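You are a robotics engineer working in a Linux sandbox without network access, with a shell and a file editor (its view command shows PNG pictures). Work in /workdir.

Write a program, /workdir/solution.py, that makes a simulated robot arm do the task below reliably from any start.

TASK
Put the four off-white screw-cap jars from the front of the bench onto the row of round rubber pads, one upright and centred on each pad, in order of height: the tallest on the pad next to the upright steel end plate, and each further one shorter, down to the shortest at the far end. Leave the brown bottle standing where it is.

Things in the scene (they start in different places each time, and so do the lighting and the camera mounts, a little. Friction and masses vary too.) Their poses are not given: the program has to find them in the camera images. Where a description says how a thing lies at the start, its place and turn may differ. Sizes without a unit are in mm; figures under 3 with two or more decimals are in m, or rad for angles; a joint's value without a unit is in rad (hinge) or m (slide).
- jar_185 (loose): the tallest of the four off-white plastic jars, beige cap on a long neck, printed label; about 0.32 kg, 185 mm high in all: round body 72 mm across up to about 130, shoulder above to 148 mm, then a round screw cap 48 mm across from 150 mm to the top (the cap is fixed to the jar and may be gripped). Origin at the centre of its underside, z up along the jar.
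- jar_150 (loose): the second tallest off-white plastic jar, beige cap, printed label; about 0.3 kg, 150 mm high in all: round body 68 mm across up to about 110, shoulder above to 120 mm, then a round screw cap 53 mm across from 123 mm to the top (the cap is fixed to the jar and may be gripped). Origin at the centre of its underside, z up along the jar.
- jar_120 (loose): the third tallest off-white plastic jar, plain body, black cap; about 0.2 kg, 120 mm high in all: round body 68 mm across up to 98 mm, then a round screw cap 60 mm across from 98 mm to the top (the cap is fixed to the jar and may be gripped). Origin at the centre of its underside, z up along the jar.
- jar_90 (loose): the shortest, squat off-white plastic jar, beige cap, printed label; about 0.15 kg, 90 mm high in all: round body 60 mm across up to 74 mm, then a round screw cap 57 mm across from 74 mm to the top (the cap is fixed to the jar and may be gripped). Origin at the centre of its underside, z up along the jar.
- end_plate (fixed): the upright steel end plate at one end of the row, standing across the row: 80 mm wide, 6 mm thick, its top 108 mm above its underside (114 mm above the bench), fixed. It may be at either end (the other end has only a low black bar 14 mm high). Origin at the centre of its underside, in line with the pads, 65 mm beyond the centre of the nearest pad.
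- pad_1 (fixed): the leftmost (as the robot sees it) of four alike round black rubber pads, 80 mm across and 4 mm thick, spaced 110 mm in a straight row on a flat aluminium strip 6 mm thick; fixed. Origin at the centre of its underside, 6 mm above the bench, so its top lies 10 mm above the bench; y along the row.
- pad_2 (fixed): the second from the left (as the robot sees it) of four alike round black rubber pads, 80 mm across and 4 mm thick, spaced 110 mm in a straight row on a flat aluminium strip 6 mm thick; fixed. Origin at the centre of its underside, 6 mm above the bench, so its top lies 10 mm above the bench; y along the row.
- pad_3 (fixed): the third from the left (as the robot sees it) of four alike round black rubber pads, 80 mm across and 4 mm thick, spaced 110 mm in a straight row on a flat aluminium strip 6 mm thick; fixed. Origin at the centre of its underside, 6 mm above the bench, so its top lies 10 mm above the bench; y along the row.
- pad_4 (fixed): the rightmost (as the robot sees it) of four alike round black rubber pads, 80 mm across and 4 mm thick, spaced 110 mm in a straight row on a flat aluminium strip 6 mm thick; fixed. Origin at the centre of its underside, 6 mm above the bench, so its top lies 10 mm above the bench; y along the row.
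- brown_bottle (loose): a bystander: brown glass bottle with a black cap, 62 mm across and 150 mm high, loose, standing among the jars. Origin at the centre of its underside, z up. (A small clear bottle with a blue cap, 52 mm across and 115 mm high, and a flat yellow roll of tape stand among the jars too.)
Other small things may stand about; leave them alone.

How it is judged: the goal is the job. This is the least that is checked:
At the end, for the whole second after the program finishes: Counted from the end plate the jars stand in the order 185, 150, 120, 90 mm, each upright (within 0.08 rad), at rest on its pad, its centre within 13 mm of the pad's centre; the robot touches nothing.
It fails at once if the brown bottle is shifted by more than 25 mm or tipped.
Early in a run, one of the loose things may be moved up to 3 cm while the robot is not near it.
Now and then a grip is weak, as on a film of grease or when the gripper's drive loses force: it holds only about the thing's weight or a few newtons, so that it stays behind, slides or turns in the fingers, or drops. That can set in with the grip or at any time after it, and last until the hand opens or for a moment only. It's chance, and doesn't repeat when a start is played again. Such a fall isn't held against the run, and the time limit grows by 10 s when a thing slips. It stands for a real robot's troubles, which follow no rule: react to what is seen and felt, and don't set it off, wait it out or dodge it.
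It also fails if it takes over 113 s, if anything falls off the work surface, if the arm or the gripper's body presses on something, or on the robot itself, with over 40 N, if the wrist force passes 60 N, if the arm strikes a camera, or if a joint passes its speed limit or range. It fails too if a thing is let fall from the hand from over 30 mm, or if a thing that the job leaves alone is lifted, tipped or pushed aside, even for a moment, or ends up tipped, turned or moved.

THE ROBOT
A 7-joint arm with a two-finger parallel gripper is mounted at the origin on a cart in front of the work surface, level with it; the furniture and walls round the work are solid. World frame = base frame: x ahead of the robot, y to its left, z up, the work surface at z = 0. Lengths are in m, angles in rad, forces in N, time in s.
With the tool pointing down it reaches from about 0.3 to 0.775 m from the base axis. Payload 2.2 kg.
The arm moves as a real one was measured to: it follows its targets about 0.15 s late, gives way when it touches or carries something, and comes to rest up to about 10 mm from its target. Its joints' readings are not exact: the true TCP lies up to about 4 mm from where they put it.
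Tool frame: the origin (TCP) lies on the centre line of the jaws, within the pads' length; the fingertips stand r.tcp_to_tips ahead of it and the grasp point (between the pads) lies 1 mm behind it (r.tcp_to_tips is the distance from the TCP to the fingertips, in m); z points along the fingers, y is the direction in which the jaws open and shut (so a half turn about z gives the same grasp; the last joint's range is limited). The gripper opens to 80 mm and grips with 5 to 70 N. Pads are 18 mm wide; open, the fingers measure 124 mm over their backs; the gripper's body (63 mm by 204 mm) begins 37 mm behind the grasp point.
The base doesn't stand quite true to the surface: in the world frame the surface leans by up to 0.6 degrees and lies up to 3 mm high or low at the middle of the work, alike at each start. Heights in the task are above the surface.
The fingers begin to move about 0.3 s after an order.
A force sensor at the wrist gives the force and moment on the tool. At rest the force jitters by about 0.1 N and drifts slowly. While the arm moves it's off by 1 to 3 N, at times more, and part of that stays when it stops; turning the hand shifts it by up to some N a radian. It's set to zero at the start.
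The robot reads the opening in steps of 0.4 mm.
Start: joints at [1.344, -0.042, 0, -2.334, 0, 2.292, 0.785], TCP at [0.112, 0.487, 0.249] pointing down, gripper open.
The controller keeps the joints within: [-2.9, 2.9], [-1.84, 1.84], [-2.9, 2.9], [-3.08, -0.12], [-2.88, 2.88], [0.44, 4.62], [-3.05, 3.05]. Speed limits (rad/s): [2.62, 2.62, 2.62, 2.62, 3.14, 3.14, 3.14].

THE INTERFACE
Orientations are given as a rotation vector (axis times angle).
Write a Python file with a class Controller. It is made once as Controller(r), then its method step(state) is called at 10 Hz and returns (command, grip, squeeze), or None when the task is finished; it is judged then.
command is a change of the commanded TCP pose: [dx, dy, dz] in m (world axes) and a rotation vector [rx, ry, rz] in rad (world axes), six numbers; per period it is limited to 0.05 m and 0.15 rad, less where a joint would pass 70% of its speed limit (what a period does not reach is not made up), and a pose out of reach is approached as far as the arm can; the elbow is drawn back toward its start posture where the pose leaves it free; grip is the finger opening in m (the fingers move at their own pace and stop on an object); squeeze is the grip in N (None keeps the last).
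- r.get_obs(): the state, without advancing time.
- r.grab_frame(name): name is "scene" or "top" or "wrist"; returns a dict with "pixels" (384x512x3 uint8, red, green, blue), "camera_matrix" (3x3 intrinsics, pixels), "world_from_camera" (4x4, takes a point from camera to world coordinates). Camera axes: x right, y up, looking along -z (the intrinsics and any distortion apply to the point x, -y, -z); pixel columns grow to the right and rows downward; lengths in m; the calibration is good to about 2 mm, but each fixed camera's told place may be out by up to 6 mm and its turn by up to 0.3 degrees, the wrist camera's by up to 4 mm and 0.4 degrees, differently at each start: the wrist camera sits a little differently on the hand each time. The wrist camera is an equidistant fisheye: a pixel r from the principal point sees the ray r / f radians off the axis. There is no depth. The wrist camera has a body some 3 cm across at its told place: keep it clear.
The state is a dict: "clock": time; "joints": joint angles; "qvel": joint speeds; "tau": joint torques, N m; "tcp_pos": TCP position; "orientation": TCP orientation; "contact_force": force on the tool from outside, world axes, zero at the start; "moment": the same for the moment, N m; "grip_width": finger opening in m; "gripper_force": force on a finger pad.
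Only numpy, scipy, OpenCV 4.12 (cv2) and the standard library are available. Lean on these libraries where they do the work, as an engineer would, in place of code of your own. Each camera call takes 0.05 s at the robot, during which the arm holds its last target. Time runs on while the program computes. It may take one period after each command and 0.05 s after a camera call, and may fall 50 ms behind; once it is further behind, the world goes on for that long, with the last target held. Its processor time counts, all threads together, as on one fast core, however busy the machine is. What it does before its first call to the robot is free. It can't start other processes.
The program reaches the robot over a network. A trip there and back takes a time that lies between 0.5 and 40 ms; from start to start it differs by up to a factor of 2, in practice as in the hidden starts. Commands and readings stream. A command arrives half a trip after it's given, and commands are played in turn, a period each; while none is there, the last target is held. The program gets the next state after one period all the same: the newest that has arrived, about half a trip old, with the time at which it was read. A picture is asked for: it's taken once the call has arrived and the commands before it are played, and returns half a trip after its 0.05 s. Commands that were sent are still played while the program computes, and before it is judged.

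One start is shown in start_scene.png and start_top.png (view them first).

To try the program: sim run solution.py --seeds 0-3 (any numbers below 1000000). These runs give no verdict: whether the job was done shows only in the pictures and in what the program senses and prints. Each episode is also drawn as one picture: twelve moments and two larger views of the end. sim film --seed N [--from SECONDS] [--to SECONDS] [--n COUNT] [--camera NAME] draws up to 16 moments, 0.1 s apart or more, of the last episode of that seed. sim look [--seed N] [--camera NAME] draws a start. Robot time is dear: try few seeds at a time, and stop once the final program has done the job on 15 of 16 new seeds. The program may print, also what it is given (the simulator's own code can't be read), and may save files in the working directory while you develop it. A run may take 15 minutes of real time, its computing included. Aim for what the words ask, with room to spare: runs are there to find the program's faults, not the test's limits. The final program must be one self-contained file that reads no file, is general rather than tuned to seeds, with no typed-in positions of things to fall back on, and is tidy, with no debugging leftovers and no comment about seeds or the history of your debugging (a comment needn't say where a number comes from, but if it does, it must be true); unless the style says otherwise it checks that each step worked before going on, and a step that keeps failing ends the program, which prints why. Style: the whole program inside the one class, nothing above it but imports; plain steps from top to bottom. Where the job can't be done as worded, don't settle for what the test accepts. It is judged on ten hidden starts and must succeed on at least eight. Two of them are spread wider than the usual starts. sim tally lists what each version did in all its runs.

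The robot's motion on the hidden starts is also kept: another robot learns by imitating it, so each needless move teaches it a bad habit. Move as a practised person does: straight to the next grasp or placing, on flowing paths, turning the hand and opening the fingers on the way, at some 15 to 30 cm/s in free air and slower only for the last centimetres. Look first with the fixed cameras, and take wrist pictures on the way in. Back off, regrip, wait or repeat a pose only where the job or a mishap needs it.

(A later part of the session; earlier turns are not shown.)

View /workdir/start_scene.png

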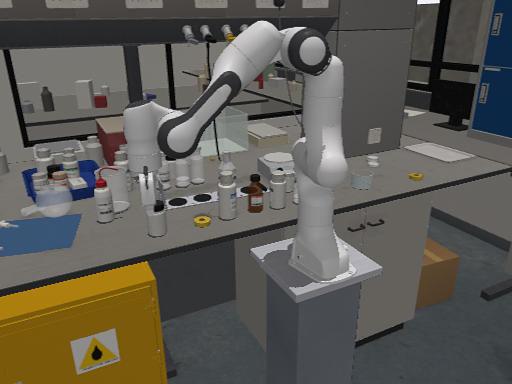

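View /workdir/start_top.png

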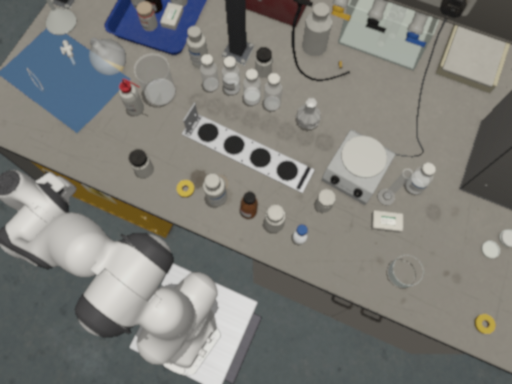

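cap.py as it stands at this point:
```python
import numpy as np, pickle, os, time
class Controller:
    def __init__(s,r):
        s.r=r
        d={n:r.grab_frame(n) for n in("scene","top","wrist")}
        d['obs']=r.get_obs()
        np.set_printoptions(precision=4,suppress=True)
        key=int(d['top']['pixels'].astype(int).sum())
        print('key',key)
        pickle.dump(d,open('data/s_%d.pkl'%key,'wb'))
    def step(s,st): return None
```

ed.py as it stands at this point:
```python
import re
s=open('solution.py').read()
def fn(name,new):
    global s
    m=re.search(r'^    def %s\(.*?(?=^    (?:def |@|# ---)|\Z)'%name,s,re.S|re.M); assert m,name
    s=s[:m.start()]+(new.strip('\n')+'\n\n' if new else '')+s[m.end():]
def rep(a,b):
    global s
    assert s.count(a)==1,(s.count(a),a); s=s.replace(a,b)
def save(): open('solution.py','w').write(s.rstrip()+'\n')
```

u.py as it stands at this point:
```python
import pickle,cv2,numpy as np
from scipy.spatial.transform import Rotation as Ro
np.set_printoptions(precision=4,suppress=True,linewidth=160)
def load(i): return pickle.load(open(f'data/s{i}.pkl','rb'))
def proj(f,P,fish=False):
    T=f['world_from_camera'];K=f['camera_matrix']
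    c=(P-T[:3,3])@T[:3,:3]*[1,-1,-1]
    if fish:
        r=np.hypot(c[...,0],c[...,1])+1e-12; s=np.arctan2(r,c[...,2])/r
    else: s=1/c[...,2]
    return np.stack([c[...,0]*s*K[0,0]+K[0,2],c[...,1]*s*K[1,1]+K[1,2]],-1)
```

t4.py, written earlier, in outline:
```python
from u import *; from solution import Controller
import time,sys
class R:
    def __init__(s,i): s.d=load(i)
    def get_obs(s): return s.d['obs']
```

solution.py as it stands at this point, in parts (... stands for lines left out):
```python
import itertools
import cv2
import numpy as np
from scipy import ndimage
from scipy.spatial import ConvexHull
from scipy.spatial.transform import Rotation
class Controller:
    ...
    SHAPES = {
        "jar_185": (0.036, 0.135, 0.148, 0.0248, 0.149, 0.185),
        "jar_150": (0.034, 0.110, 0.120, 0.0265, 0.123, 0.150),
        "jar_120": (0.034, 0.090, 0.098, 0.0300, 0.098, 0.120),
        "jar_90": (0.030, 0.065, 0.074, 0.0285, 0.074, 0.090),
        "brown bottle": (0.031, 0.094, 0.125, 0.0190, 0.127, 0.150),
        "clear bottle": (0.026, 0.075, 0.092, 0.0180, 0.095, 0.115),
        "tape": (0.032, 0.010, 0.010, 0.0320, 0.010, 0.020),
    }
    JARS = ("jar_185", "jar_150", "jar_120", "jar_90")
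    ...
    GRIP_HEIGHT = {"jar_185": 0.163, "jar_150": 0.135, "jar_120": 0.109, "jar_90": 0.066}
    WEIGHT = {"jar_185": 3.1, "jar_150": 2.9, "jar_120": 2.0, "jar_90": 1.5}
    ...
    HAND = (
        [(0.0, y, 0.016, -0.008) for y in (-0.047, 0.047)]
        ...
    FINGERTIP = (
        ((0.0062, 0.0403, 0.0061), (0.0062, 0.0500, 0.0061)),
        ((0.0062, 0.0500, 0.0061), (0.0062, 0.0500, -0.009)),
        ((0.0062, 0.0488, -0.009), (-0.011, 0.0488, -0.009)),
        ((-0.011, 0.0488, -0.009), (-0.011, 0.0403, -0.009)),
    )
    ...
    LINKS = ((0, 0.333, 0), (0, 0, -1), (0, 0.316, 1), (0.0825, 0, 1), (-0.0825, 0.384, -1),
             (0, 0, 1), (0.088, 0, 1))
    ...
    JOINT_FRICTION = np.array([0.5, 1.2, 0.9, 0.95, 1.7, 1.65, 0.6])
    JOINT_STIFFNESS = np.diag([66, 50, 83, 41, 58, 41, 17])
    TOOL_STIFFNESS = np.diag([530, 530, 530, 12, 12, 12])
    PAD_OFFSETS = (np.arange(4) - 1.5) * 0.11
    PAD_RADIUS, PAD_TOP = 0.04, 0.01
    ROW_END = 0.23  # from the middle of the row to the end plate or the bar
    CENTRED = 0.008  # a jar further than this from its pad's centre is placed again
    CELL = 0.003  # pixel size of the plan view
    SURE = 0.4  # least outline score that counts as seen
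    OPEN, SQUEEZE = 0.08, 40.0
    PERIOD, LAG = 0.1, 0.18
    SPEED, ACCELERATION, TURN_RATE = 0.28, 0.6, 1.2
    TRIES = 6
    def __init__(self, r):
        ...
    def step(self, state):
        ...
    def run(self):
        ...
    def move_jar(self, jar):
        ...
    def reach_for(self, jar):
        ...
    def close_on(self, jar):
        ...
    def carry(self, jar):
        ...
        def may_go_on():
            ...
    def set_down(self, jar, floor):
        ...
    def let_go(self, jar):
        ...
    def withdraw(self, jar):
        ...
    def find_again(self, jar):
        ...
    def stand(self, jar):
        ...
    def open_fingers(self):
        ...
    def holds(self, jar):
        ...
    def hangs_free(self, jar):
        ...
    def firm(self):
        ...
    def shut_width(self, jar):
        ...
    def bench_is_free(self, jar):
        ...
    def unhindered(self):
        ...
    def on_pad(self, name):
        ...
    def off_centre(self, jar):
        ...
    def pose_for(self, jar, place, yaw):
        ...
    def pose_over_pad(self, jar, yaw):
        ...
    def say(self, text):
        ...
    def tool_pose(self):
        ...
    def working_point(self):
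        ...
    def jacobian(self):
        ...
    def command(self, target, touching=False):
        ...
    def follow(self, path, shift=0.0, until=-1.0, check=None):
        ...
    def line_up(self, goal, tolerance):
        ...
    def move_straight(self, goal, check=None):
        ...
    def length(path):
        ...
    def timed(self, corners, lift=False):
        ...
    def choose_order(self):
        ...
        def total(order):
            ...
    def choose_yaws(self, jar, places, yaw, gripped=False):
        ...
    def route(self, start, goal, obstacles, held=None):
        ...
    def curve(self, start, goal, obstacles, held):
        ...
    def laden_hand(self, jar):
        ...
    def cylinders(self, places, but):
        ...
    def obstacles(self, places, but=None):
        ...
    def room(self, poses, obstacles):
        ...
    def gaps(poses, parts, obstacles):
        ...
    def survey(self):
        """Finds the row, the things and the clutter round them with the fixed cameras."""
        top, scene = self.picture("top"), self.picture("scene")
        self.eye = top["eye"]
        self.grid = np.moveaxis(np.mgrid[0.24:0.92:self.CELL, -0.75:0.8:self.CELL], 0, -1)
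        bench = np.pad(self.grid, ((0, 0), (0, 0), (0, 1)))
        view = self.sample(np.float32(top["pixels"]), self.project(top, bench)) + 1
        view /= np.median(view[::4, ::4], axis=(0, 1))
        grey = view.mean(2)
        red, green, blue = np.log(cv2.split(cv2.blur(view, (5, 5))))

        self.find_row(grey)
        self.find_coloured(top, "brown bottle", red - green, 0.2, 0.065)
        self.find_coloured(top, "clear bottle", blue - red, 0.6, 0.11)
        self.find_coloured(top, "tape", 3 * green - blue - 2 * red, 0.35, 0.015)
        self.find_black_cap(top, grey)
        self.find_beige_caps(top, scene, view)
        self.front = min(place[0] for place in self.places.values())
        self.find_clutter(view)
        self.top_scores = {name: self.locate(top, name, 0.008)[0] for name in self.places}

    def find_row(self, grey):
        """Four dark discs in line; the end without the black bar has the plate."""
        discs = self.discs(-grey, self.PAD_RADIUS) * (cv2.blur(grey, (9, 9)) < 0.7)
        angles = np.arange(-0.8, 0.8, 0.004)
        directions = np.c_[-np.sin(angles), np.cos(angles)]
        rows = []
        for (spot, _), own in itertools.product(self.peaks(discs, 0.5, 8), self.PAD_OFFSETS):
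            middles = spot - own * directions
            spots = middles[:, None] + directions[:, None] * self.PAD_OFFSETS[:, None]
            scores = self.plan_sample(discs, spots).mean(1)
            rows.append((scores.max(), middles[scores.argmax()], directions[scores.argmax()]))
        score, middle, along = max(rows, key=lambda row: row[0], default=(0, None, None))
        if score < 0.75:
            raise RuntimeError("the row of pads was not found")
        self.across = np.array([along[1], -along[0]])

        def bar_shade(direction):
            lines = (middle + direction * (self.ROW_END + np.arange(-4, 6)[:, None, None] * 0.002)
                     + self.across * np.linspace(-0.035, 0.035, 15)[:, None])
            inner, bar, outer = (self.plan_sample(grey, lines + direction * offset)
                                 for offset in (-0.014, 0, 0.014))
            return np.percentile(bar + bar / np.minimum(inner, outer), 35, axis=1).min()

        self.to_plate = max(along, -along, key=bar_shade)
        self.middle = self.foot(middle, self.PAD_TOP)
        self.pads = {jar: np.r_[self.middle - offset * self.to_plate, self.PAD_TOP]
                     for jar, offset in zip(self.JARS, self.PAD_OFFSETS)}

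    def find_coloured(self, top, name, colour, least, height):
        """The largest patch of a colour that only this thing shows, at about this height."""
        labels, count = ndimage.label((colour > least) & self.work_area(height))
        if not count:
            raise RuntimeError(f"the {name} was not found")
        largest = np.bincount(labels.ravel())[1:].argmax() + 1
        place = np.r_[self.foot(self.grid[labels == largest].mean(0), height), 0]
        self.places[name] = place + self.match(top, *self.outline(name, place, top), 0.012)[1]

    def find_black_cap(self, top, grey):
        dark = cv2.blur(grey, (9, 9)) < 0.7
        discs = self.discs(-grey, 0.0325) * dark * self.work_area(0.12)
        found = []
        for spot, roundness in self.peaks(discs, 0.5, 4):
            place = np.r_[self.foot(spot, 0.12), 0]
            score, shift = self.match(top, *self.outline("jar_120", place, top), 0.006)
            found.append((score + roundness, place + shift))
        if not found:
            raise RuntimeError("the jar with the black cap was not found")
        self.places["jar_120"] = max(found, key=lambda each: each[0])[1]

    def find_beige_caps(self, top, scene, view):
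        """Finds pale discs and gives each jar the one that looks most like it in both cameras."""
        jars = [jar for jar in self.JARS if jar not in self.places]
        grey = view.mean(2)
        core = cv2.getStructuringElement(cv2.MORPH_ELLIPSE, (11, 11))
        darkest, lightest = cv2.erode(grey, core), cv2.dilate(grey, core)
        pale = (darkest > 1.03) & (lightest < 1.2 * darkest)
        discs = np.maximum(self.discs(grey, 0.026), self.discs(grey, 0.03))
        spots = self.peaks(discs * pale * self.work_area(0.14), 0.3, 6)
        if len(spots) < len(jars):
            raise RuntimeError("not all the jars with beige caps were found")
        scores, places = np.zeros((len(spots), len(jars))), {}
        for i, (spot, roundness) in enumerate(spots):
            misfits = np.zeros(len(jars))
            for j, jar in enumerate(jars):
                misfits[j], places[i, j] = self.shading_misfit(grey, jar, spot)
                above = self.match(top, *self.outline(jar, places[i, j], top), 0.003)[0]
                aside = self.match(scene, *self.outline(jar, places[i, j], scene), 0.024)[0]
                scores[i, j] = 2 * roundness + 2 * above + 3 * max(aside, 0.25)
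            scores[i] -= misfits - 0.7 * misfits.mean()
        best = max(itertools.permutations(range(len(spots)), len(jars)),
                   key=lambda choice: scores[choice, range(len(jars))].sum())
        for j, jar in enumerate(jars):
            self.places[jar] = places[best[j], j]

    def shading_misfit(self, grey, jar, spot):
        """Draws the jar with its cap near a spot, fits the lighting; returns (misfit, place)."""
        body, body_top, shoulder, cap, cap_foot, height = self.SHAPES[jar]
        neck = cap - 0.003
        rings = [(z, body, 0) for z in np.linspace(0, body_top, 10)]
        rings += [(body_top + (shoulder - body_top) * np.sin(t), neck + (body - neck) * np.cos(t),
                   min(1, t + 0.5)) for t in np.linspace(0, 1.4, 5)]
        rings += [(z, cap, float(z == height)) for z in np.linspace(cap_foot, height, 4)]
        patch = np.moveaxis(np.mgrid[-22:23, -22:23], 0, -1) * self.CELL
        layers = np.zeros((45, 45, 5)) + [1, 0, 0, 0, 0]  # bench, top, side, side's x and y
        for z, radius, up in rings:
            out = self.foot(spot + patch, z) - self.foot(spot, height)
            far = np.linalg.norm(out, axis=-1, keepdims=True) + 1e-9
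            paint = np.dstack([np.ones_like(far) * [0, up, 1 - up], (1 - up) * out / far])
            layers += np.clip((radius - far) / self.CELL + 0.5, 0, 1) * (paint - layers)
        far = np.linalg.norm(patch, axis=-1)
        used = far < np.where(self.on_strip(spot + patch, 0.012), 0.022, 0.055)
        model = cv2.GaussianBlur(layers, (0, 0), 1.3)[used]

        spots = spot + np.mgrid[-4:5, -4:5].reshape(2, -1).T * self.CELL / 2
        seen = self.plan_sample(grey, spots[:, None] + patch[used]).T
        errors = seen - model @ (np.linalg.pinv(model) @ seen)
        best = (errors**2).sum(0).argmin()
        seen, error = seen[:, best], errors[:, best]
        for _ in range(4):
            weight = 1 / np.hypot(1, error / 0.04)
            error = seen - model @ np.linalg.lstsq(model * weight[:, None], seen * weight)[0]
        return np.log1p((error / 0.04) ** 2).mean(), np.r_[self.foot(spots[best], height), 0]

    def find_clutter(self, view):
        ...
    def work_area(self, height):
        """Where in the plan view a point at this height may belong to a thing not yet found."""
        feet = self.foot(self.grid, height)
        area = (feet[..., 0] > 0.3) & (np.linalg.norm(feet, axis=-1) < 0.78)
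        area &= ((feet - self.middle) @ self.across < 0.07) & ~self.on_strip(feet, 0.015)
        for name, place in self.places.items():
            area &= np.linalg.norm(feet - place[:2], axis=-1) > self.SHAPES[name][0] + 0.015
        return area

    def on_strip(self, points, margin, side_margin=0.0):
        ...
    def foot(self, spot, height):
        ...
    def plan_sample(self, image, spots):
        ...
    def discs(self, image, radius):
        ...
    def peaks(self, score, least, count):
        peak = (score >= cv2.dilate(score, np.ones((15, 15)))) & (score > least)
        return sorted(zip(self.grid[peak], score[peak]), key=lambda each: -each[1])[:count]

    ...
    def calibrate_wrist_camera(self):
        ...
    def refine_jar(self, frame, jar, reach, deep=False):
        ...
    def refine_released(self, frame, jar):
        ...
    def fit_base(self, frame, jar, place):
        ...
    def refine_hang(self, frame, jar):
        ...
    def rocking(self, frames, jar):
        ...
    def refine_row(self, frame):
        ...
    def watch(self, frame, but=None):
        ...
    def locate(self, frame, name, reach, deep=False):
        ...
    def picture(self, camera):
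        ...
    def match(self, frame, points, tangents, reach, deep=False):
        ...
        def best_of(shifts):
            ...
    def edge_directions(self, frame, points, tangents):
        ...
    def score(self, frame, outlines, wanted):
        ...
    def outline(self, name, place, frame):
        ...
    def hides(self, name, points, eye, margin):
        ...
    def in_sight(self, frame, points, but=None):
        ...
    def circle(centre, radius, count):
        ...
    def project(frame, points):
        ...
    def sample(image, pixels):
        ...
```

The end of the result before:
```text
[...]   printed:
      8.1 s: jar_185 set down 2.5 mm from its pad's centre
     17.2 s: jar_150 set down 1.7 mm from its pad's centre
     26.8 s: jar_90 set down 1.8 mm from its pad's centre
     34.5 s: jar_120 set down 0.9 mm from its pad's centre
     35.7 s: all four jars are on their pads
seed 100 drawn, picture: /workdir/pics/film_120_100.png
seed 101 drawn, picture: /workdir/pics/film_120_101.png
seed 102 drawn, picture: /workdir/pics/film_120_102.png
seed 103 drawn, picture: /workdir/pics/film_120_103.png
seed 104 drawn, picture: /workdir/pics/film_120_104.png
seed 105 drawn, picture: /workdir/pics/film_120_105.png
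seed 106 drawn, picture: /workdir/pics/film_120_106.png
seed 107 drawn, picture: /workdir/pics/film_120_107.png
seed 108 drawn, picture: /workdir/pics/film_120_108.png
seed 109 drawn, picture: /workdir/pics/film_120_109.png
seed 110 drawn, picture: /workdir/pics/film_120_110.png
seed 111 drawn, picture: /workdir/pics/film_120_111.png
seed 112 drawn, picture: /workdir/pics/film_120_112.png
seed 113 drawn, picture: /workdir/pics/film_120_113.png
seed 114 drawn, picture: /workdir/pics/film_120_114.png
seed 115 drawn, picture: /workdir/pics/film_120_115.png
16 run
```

```bash
cd /workdir; cat > capt.sh <<'E'
sim run cap.py --seeds $1 > o.txt; python3 - <<'F'
import re,os
for s,k in re.findall(r'seed (\d+):.*?key (\d+)',open('o.txt').read(),re.S): os.rename(f'data/s_{k}.pkl',f'data/s{s}.pkl')
F
E
sh capt.sh 110-113; python3 t4.py 110 114; python3 - <<'E'
import cv2,numpy as np
r=cv2.imread('r.png')[:,440:1320]
cv2.imwrite('r.png',np.vstack([cv2.resize(r,(1200,273))]+[cv2.imread(f'pics/film_120_{s}.png')[675:] for s in(111,112)]))
E
```

View /workdir/r.png

```text
110 0.4 0.9 120 [0.49 0.62 0.72 0.76 0.67 0.7  0.84] 185 h45 y1.3>1.3 c59/90 | 90 h139 y0.6>0.6 c38/95 | 150 h44 y2.1>2.1 c36/32 | 120 h71 y2.1>2.0 c37/36
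111 0.3 0.7 87 [0.71 0.53 0.65 0.65 0.68 0.69 0.9 ] 120 h45 y1.3>1.3 c161/181 | 185 h45 y1.9>1.9 c55/101 | 150 h175 y2.6>2.1 c49/34 | 90 h81 y1.7>1.7 c23/40
112 0.3 0.8 94 [0.14 0.67 0.67 0.62 0.72 0.68 0.93] 90 h45 y1.2>1.6 c75/95 | 150 h44 y0.9>0.9 c43/117 | 185 h225 y0.4>0.4 c107/31 | 120 h175 y1.7>1.7 c75/43
113 0.3 0.7 76 [0.66 0.64 0.74 0.7  0.66 0.67 0.91] 150 h44 y1.3>1.3 c89/132 | 185 h45 y1.3>1.3 c99/66 | 90 h91 y0.6>0.6 c25/49 | 120 h48 y1.0>1.0 c44/32
```

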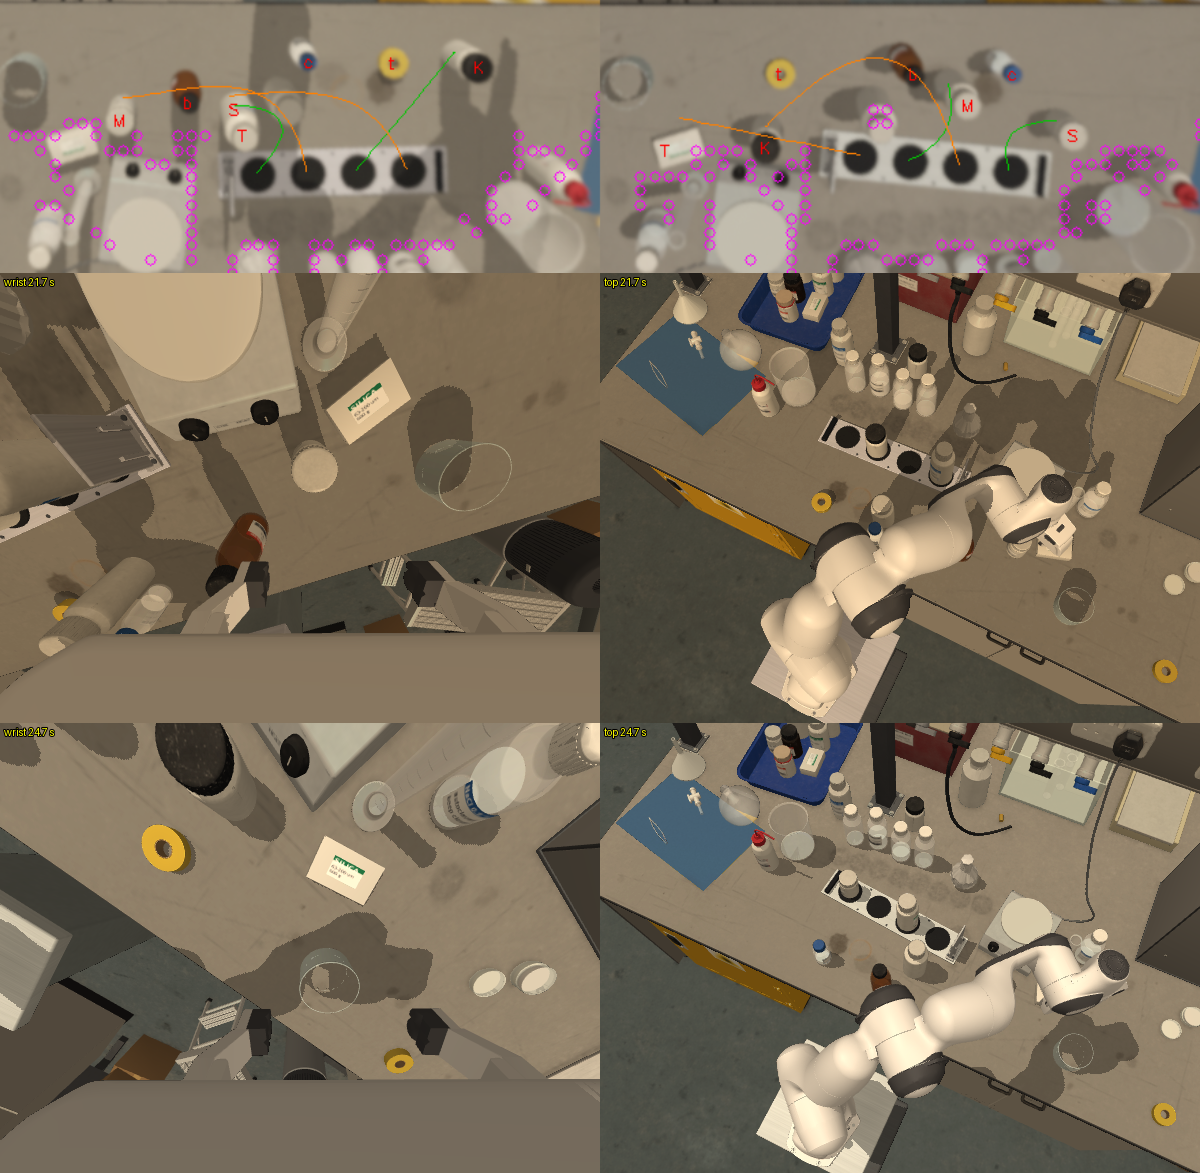

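```bash
cd /workdir; sh capt.sh 200-299; python3 - <<'E'
from ed import *
fn('find_beige_caps','''
    def find_beige_caps(self, top, scene, grey):
        """Rates each disc lighter than its surroundings as the cap of each remaining jar."""
        jars = [jar for jar in self.JARS if jar not in self.places]
        core = cv2.getStructuringElement(cv2.MORPH_ELLIPSE, (11, 11))
        darkest, lightest = cv2.erode(grey, core), cv2.dilate(grey, core)
        plain = (darkest > 0.55) & (lightest < 1.8 * darkest)
        discs = np.maximum(self.discs(grey, 0.026), self.discs(grey, 0.03))
        areas = {jar: self.work_area(self.SHAPES[jar][5]) for jar in jars}
        self.candidates = {jar: [] for jar in jars}
        for spot, roundness in self.peaks(discs * plain * np.any([*areas.values()], 0), 0.3, 10):
            misfits, places = zip(*(self.shading_misfit(grey, jar, spot) for jar in jars))
            for jar, misfit, place in zip(jars, misfits, places):
                above = self.match(top, *self.outline(jar, place, top), 0.003)[0]
                cell = np.round((spot - self.grid[0, 0]) / self.CELL).astype(int)
                if above > 0.25 and areas[jar][tuple(cell)]:
                    aside = self.match(scene, *self.outline(jar, place, scene), 0.024)[0]
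                    rating = (2 * roundness + 3 * above + 3 * max(aside, 0.25)
                              - misfit + 0.7 * np.mean(misfits))
                    self.candidates[jar].append((rating, place))

    def assign_beige_caps(self):
        """Gives the jars the best-rated candidates that do not overlap."""
        def apart(choice):
            return all(np.linalg.norm(a[1] - b[1]) > 0.062
                       for a, b in itertools.combinations(choice, 2))

        choices = filter(apart, itertools.product(*self.candidates.values()))
        best = max(choices, key=lambda choice: sum(rating for rating, _ in choice), default=None)
        if best is None:
            raise RuntimeError("not all the jars with beige caps were found")
        for jar, (_, place) in zip(self.candidates, best):
            self.places[jar] = place
''')
rep('''        self.find_beige_caps(top, scene, view)
''','''        self.find_beige_caps(top, scene, grey)
        self.assign_beige_caps()
''')
rep("~self.on_strip(feet, 0.015)","~self.on_strip(feet, 0.012)")
save()
E
cat > t6.py <<'E'
from u import *; from solution import Controller; from t4 import R; import itertools,time
from multiprocessing import Pool
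def w(i):
    c=Controller(R(i));c.calibrate_wrist_camera();t=time.process_time()
    try:c.survey()
    except RuntimeError as e: print(i,e)
    t=time.process_time()-t
    top=c.picture('top');im=c.sample(top['pixels'][...,::-1].copy(),c.project(top,np.pad(c.grid,((0,0),(0,0),(0,1)))))
    px=lambda q:tuple(int(v) for v in((q[:2]-c.grid[0,0])/.003)[::-1])
    for n,l in zip(c.SHAPES,'TMKSbct'):
        if n in c.places:h=c.SHAPES[n][5];q=c.eye[:2]+(c.places[n][:2]-c.eye[:2])/(1-h/c.eye[2]);cv2.putText(im,l,px(q+[.012,-.012]),0,.4,(0,0,255),1)
    cv2.circle(im,px(c.pads['jar_185']),3,(0,255,0),-1);im=im[10:180,50:470].copy();cv2.putText(im,str(i),(2,14),0,.5,(255,255,255),1)
    if len(c.places)<7: return i,0,np.zeros(7),t,im
    S=sorted(sum(r for r,_ in ch) for ch in itertools.product(*c.candidates.values()) if all(np.linalg.norm(a[1]-b[1])>.062 for a,b in itertools.combinations(ch,2)))
    return i,S[-1]-S[-2] if len(S)>1 else 9,np.array([c.top_scores[n] for n in c.SHAPES]),t,im
O=Pool(4).map(w,[*range(40),*range(110,114),*range(200,300)])
A=np.array([o[2] for o in O]);print(A.mean(0),A.min(0),np.mean([o[3] for o in O]))
Z=((A-A.mean(0))/A.std(0)).min(1);ids=list(dict.fromkeys([*np.argsort([o[1] for o in O])[:10],41,42,*np.argsort(Z)]))[:24]
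for k in ids: print(O[k][0],'%.2f'%O[k][1],O[k][2].round(2))
ims=[O[k][4] for k in ids];cv2.imwrite('r.png',np.vstack([np.hstack(ims[i:i+4]) for i in range(0,24,4)]))
E
export OMP_NUM_THREADS=1 OPENBLAS_NUM_THREADS=1; python3 t6.py
```

View /workdir/r.png

```text
274 the row of pads was not found
multiprocessing.pool.RemoteTraceback: 
"""
Traceback (most recent call last):
  File "/workdir/t6.py", line 12, in w
    cv2.circle(im,px(c.pads['jar_185']),3,(0,255,0),-1);im=im[10:180,50:470].copy();cv2.putText(im,str(i),(2,14),0,.5,(255,255,255),1)
                     ^^^^^^
AttributeError: 'Controller' object has no attribute 'pads'. Did you mean: 'peaks'?
"""

The above exception was the direct cause of the following exception:

Traceback (most recent call last):
  File "/workdir/t6.py", line 16, in <module>
    O=Pool(4).map(w,[*range(40),*range(110,114),*range(200,300)])
AttributeError: 'Controller' object has no attribute 'pads'
```

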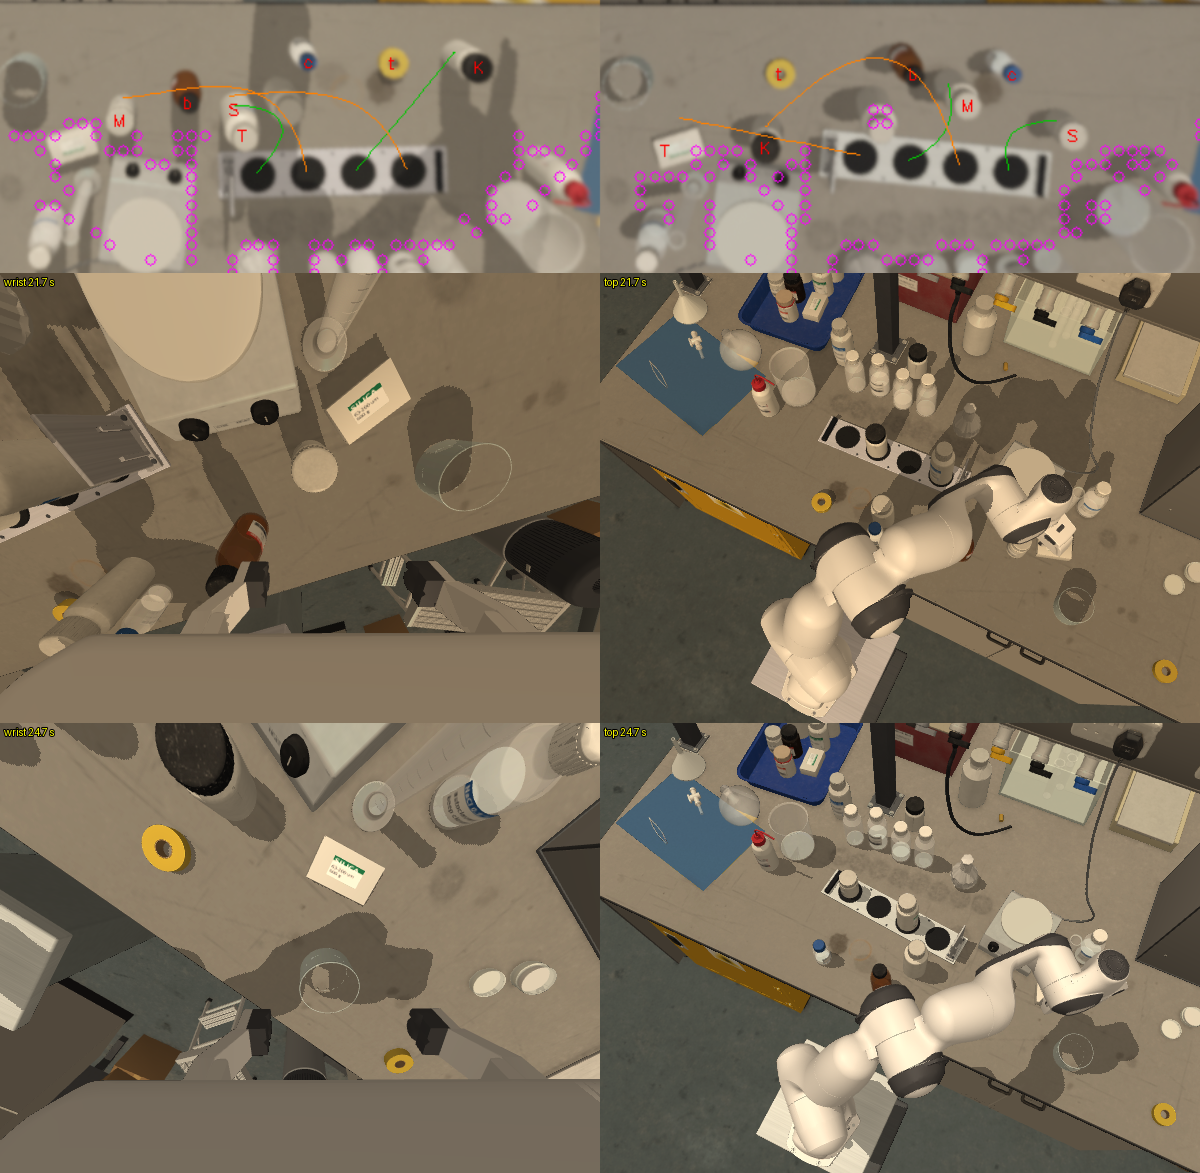

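```bash
cd /workdir; sed -i "s/px(c.pads\['jar_185'\])/px(c.pads['jar_185'] if c.places else np.zeros(3))/" t6.py; export OMP_NUM_THREADS=1 OPENBLAS_NUM_THREADS=1; python3 t6.py
```

View /workdir/r.png

```text
274 the row of pads was not found
[0.6239 0.6461 0.691  0.6708 0.6656 0.6437 0.8638] [0. 0. 0. 0. 0. 0. 0.] 0.43323403
274 0.00 [0. 0. 0. 0. 0. 0. 0.]
112 0.04 [0.51 0.67 0.67 0.62 0.72 0.68 0.  ]
253 0.17 [0.38 0.75 0.63 0.76 0.65 0.13 0.  ]
244 0.28 [0.43 0.62 0.69 0.67 0.57 0.64 0.89]
2 0.31 [0.5  0.65 0.64 0.76 0.57 0.74 0.87]
219 0.43 [0.63 0.64 0.79 0.63 0.74 0.14 0.88]
206 0.51 [0.47 0.6  0.63 0.62 0.65 0.73 0.  ]
254 0.57 [0.62 0.59 0.65 0.65 0.68 0.66 0.9 ]
33 0.57 [0.53 0.66 0.66 0.67 0.71 0.6  0.93]
17 0.57 [0.53 0.61 0.68 0.69 0.65 0.64 0.88]
111 1.10 [0.72 0.71 0.65 0.7  0.68 0.69 0.9 ]
210 0.82 [0.49 0.73 0.78 0.67 0.71 0.15 0.  ]
209 0.93 [0.63 0.7  0.72 0.65 0.6  0.14 0.91]
222 1.16 [0.66 0.66 0.74 0.63 0.63 0.14 0.92]
262 0.60 [0.62 0.47 0.73 0.63 0.65 0.65 0.86]
25 1.41 [0.62 0.47 0.66 0.72 0.67 0.62 0.84]
264 0.73 [0.56 0.61 0.72 0.53 0.69 0.59 0.92]
207 1.24 [0.55 0.5  0.56 0.65 0.62 0.67 0.9 ]
285 1.33 [0.6  0.51 0.64 0.68 0.62 0.67 0.91]
11 1.05 [0.59 0.61 0.77 0.72 0.56 0.7  0.86]
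110 0.90 [0.49 0.62 0.72 0.76 0.67 0.7  0.84]
271 0.91 [0.58 0.76 0.57 0.56 0.67 0.74 0.91]
217 1.25 [0.67 0.53 0.73 0.69 0.71 0.67 0.89]
239 1.41 [0.5  0.69 0.71 0.64 0.66 0.68 0.92]
```

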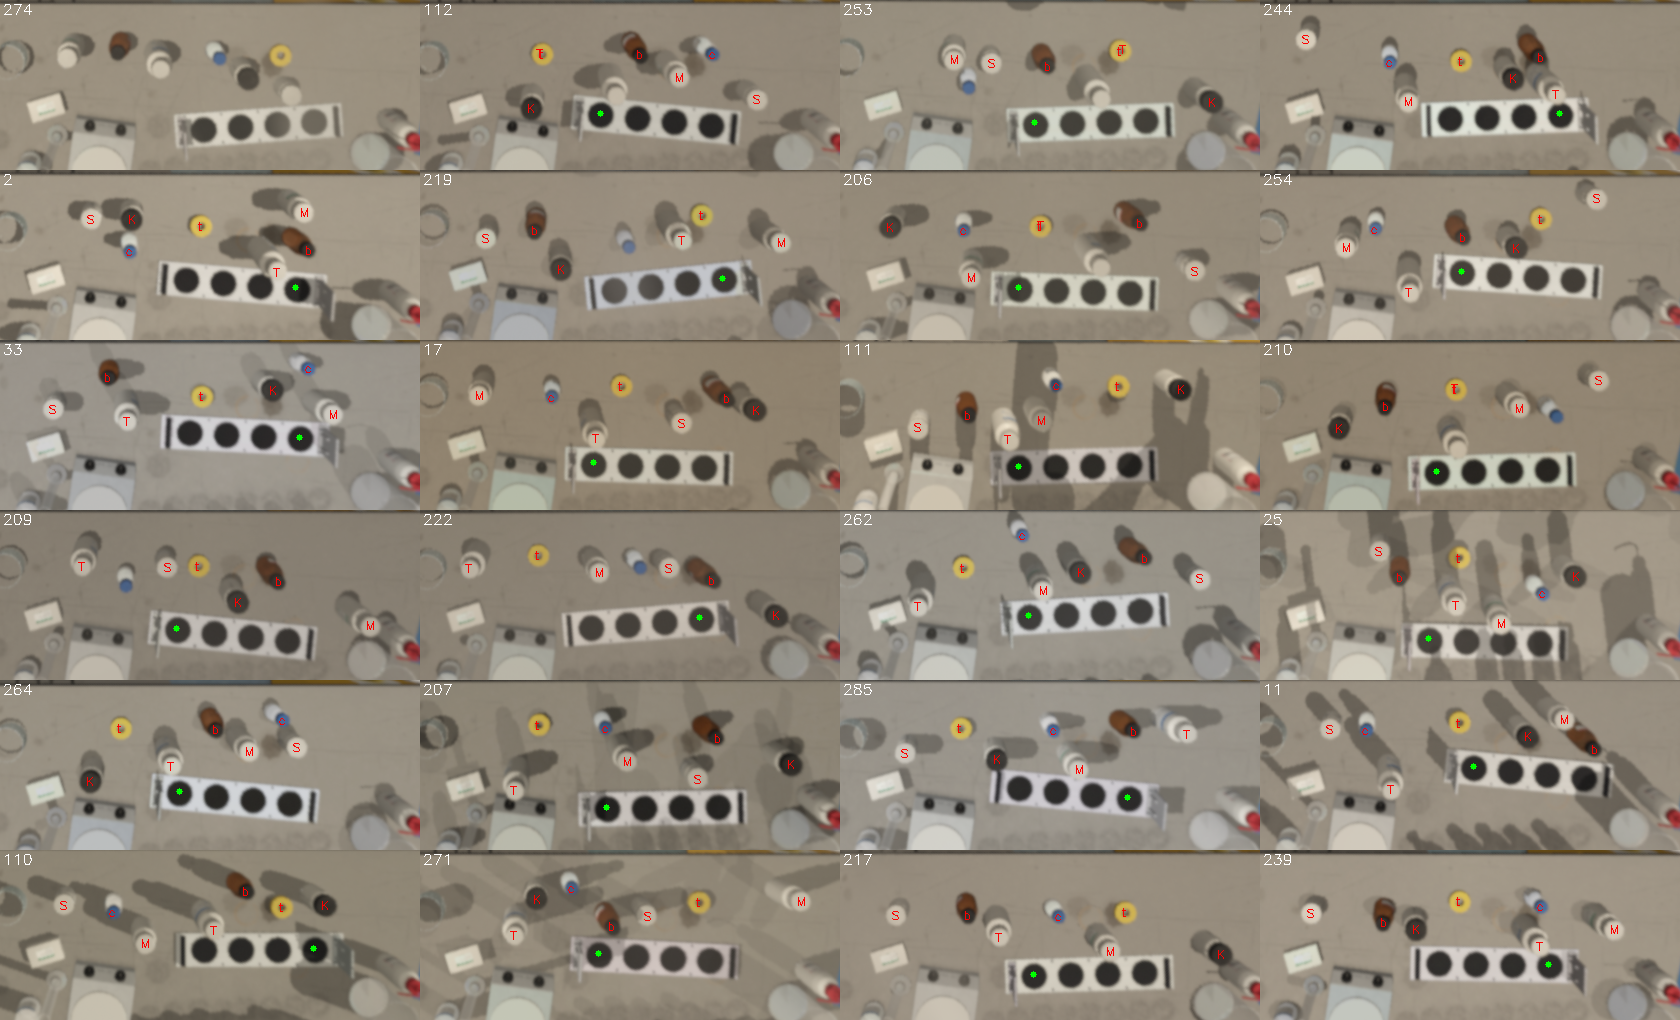

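```bash
cd /workdir; python3 - <<'E'
from ed import *
rep("* (cv2.blur(grey, (9, 9)) < 0.7)\n        angles","* (cv2.blur(grey, (9, 9)) < 1.0)\n        angles")
rep("self.peaks(discs, 0.5, 8)","self.peaks(discs, 0.5, 12)")
rep("np.ones((15, 15))","np.ones((9, 9))")
fn('find_coloured','''
    def find_coloured(self, top, name, colour, least, height):
        """Finds a thing by the patches of its colour, which lie at about this height."""
        labels, count = ndimage.label((colour > least) & self.work_area(height))
        sizes = np.bincount(labels.ravel())
        largest = sorted(range(1, count + 1), key=lambda label: -sizes[label])[:8]
        spots = [self.grid[labels == label].mean(0) for label in largest if sizes[label] > 20]
        self.find_at(top, name, spots, height)
''')
fn('find_black_cap','''
    def find_black_cap(self, top, grey):
        dark = cv2.blur(grey, (9, 9)) < 0.85
        discs = self.discs(-grey, 0.0325) * dark * self.work_area(0.12)
        self.find_at(top, "jar_120", [spot for spot, _ in self.peaks(discs, 0.6, 5)], 0.12)

    def find_at(self, top, name, spots, height):
        """Places a thing at the spot where its outline fits best."""
        fits = [self.fit_at(top, name, spot, height, 0.014) for spot in spots]
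        score, place = max(fits, key=lambda fit: fit[0], default=(0, None))
        if score < 0.3:
            raise RuntimeError(f"{name} was not found")
        self.places[name] = place

    def fit_at(self, top, name, spot, height, reach):
        place = np.r_[self.foot(spot, height), 0]
        score, shift = self.match(top, *self.outline(name, place, top), reach)
        return score, place + shift
''')
fn('find_beige_caps','''
    def find_beige_caps(self, top, scene, view):
        """Rates the likeliest light discs, in both cameras, as the cap of each remaining jar."""
        jars = [jar for jar in self.JARS if jar not in self.places]
        grey, smooth = view.mean(2), cv2.blur(view, (9, 9))
        plain = (smooth.min(2) > 0.6) & (smooth.max(2) < 1.45 * smooth.min(2))
        discs = np.maximum(self.discs(grey, 0.026), self.discs(grey, 0.03)) * plain
        self.candidates = {}
        for jar in jars:
            height = self.SHAPES[jar][5]
            fits = [(*self.fit_at(top, jar, spot, height, 0.008), roundness)
                    for spot, roundness in self.peaks(discs * self.work_area(height), 0.3, 25)]
            self.candidates[jar] = []
            for above, place, roundness in sorted(fits, key=lambda fit: -fit[0])[:5]:
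                spot = self.eye[:2] + (place[:2] - self.eye[:2]) / (1 - height / self.eye[2])
                misfits = {other: self.shading_misfit(grey, other, spot) for other in jars}
                aside = self.match(scene, *self.outline(jar, place, scene), 0.024)[0]
                rating = (roundness + 5 * above + 3 * max(aside, 0.25)
                          - misfits[jar] + 0.7 * np.mean([*misfits.values()]))
                if above > 0.3:
                    self.candidates[jar].append((rating, place))
''')
rep("(top, scene, grey)\n","(top, scene, view)\n")
rep("blue - red, 0.6,","blue - red, 0.4,")
rep("red - green, 0.2,","red - green, 0.15,")
rep(".mean(), np.r_[self.foot(spots[best], height), 0]",".mean()")
rep("fits the lighting; returns (misfit, place).","fits the lighting and returns the misfit.")
save()
E
cat >> t6.py <<'E'
o=[]
for i in [x[0] for x in O]:
    c=Controller(R(i));top=c.picture('top');c.eye=top['eye'];c.grid=np.moveaxis(np.mgrid[0.24:0.92:c.CELL,-0.75:0.8:c.CELL],0,-1)
    v=c.sample(np.float32(top['pixels']),c.project(top,np.pad(c.grid,((0,0),(0,0),(0,1)))))+1;g=(v/np.median(v[::4,::4],axis=(0,1))).mean(2);c.find_row(g)
    m=c.eye[:2]+(c.middle-c.eye[:2])/(1-.01/c.eye[2]);r=[]
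    for d in(c.to_plate,-c.to_plate):
        L=m+d*(.23+np.arange(-4,6)[:,None,None]*.002)+c.across*np.linspace(-.035,.035,15)[:,None];a,b,e=(c.plan_sample(g,L+d*x) for x in(-.014,0,.014));r.append(np.percentile(b+b/np.minimum(a,e),35,axis=1).min())
    o.append((round(float(r[0]-r[1]),2),i))
print('plate margins',sorted(o)[:10])
E
export OMP_NUM_THREADS=1 OPENBLAS_NUM_THREADS=1; python3 t6.py
```

View /workdir/r.png

```text
[0.6307 0.6505 0.6954 0.6747 0.6703 0.6656 0.8958] [0.4301 0.4729 0.5553 0.5318 0.5653 0.5225 0.6981] 0.5875025780625001
112 0.00 [0.53 0.66 0.67 0.62 0.72 0.68 0.93]
210 0.06 [0.62 0.73 0.78 0.67 0.71 0.59 0.93]
258 0.51 [0.67 0.65 0.64 0.6  0.65 0.75 0.89]
219 0.63 [0.63 0.64 0.79 0.63 0.74 0.63 0.88]
202 0.67 [0.72 0.53 0.71 0.74 0.65 0.73 0.92]
261 0.71 [0.61 0.62 0.75 0.62 0.67 0.66 0.89]
1 0.72 [0.71 0.62 0.7  0.61 0.69 0.71 0.9 ]
20 0.72 [0.64 0.57 0.63 0.58 0.68 0.68 0.89]
224 0.73 [0.58 0.68 0.69 0.65 0.6  0.65 0.9 ]
296 0.80 [0.7  0.72 0.59 0.64 0.72 0.7  0.9 ]
111 1.85 [0.72 0.71 0.65 0.7  0.68 0.69 0.9 ]
287 1.49 [0.57 0.71 0.69 0.68 0.67 0.66 0.7 ]
248 1.00 [0.69 0.65 0.66 0.74 0.67 0.52 0.91]
244 1.17 [0.43 0.62 0.69 0.67 0.57 0.64 0.89]
264 1.39 [0.56 0.61 0.72 0.53 0.69 0.59 0.92]
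262 1.73 [0.62 0.47 0.73 0.63 0.65 0.65 0.86]
25 1.35 [0.62 0.48 0.66 0.72 0.67 0.62 0.84]
294 1.71 [0.55 0.6  0.72 0.66 0.66 0.55 0.85]
207 1.34 [0.55 0.5  0.56 0.65 0.62 0.67 0.9 ]
243 1.73 [0.64 0.67 0.73 0.66 0.7  0.56 0.87]
273 0.94 [0.55 0.58 0.72 0.61 0.7  0.56 0.89]
234 1.29 [0.7  0.75 0.65 0.61 0.72 0.65 0.81]
2 1.52 [0.5  0.65 0.64 0.76 0.57 0.75 0.87]
271 1.62 [0.58 0.76 0.57 0.56 0.67 0.74 0.91]
plate margins [(0.24, 243), (0.34, 242), (0.35, 224), (0.35, 274), (0.4, 264), (0.42, 262), (0.46, 215), (0.46, 293), (0.47, 246), (0.47, 254)]
```

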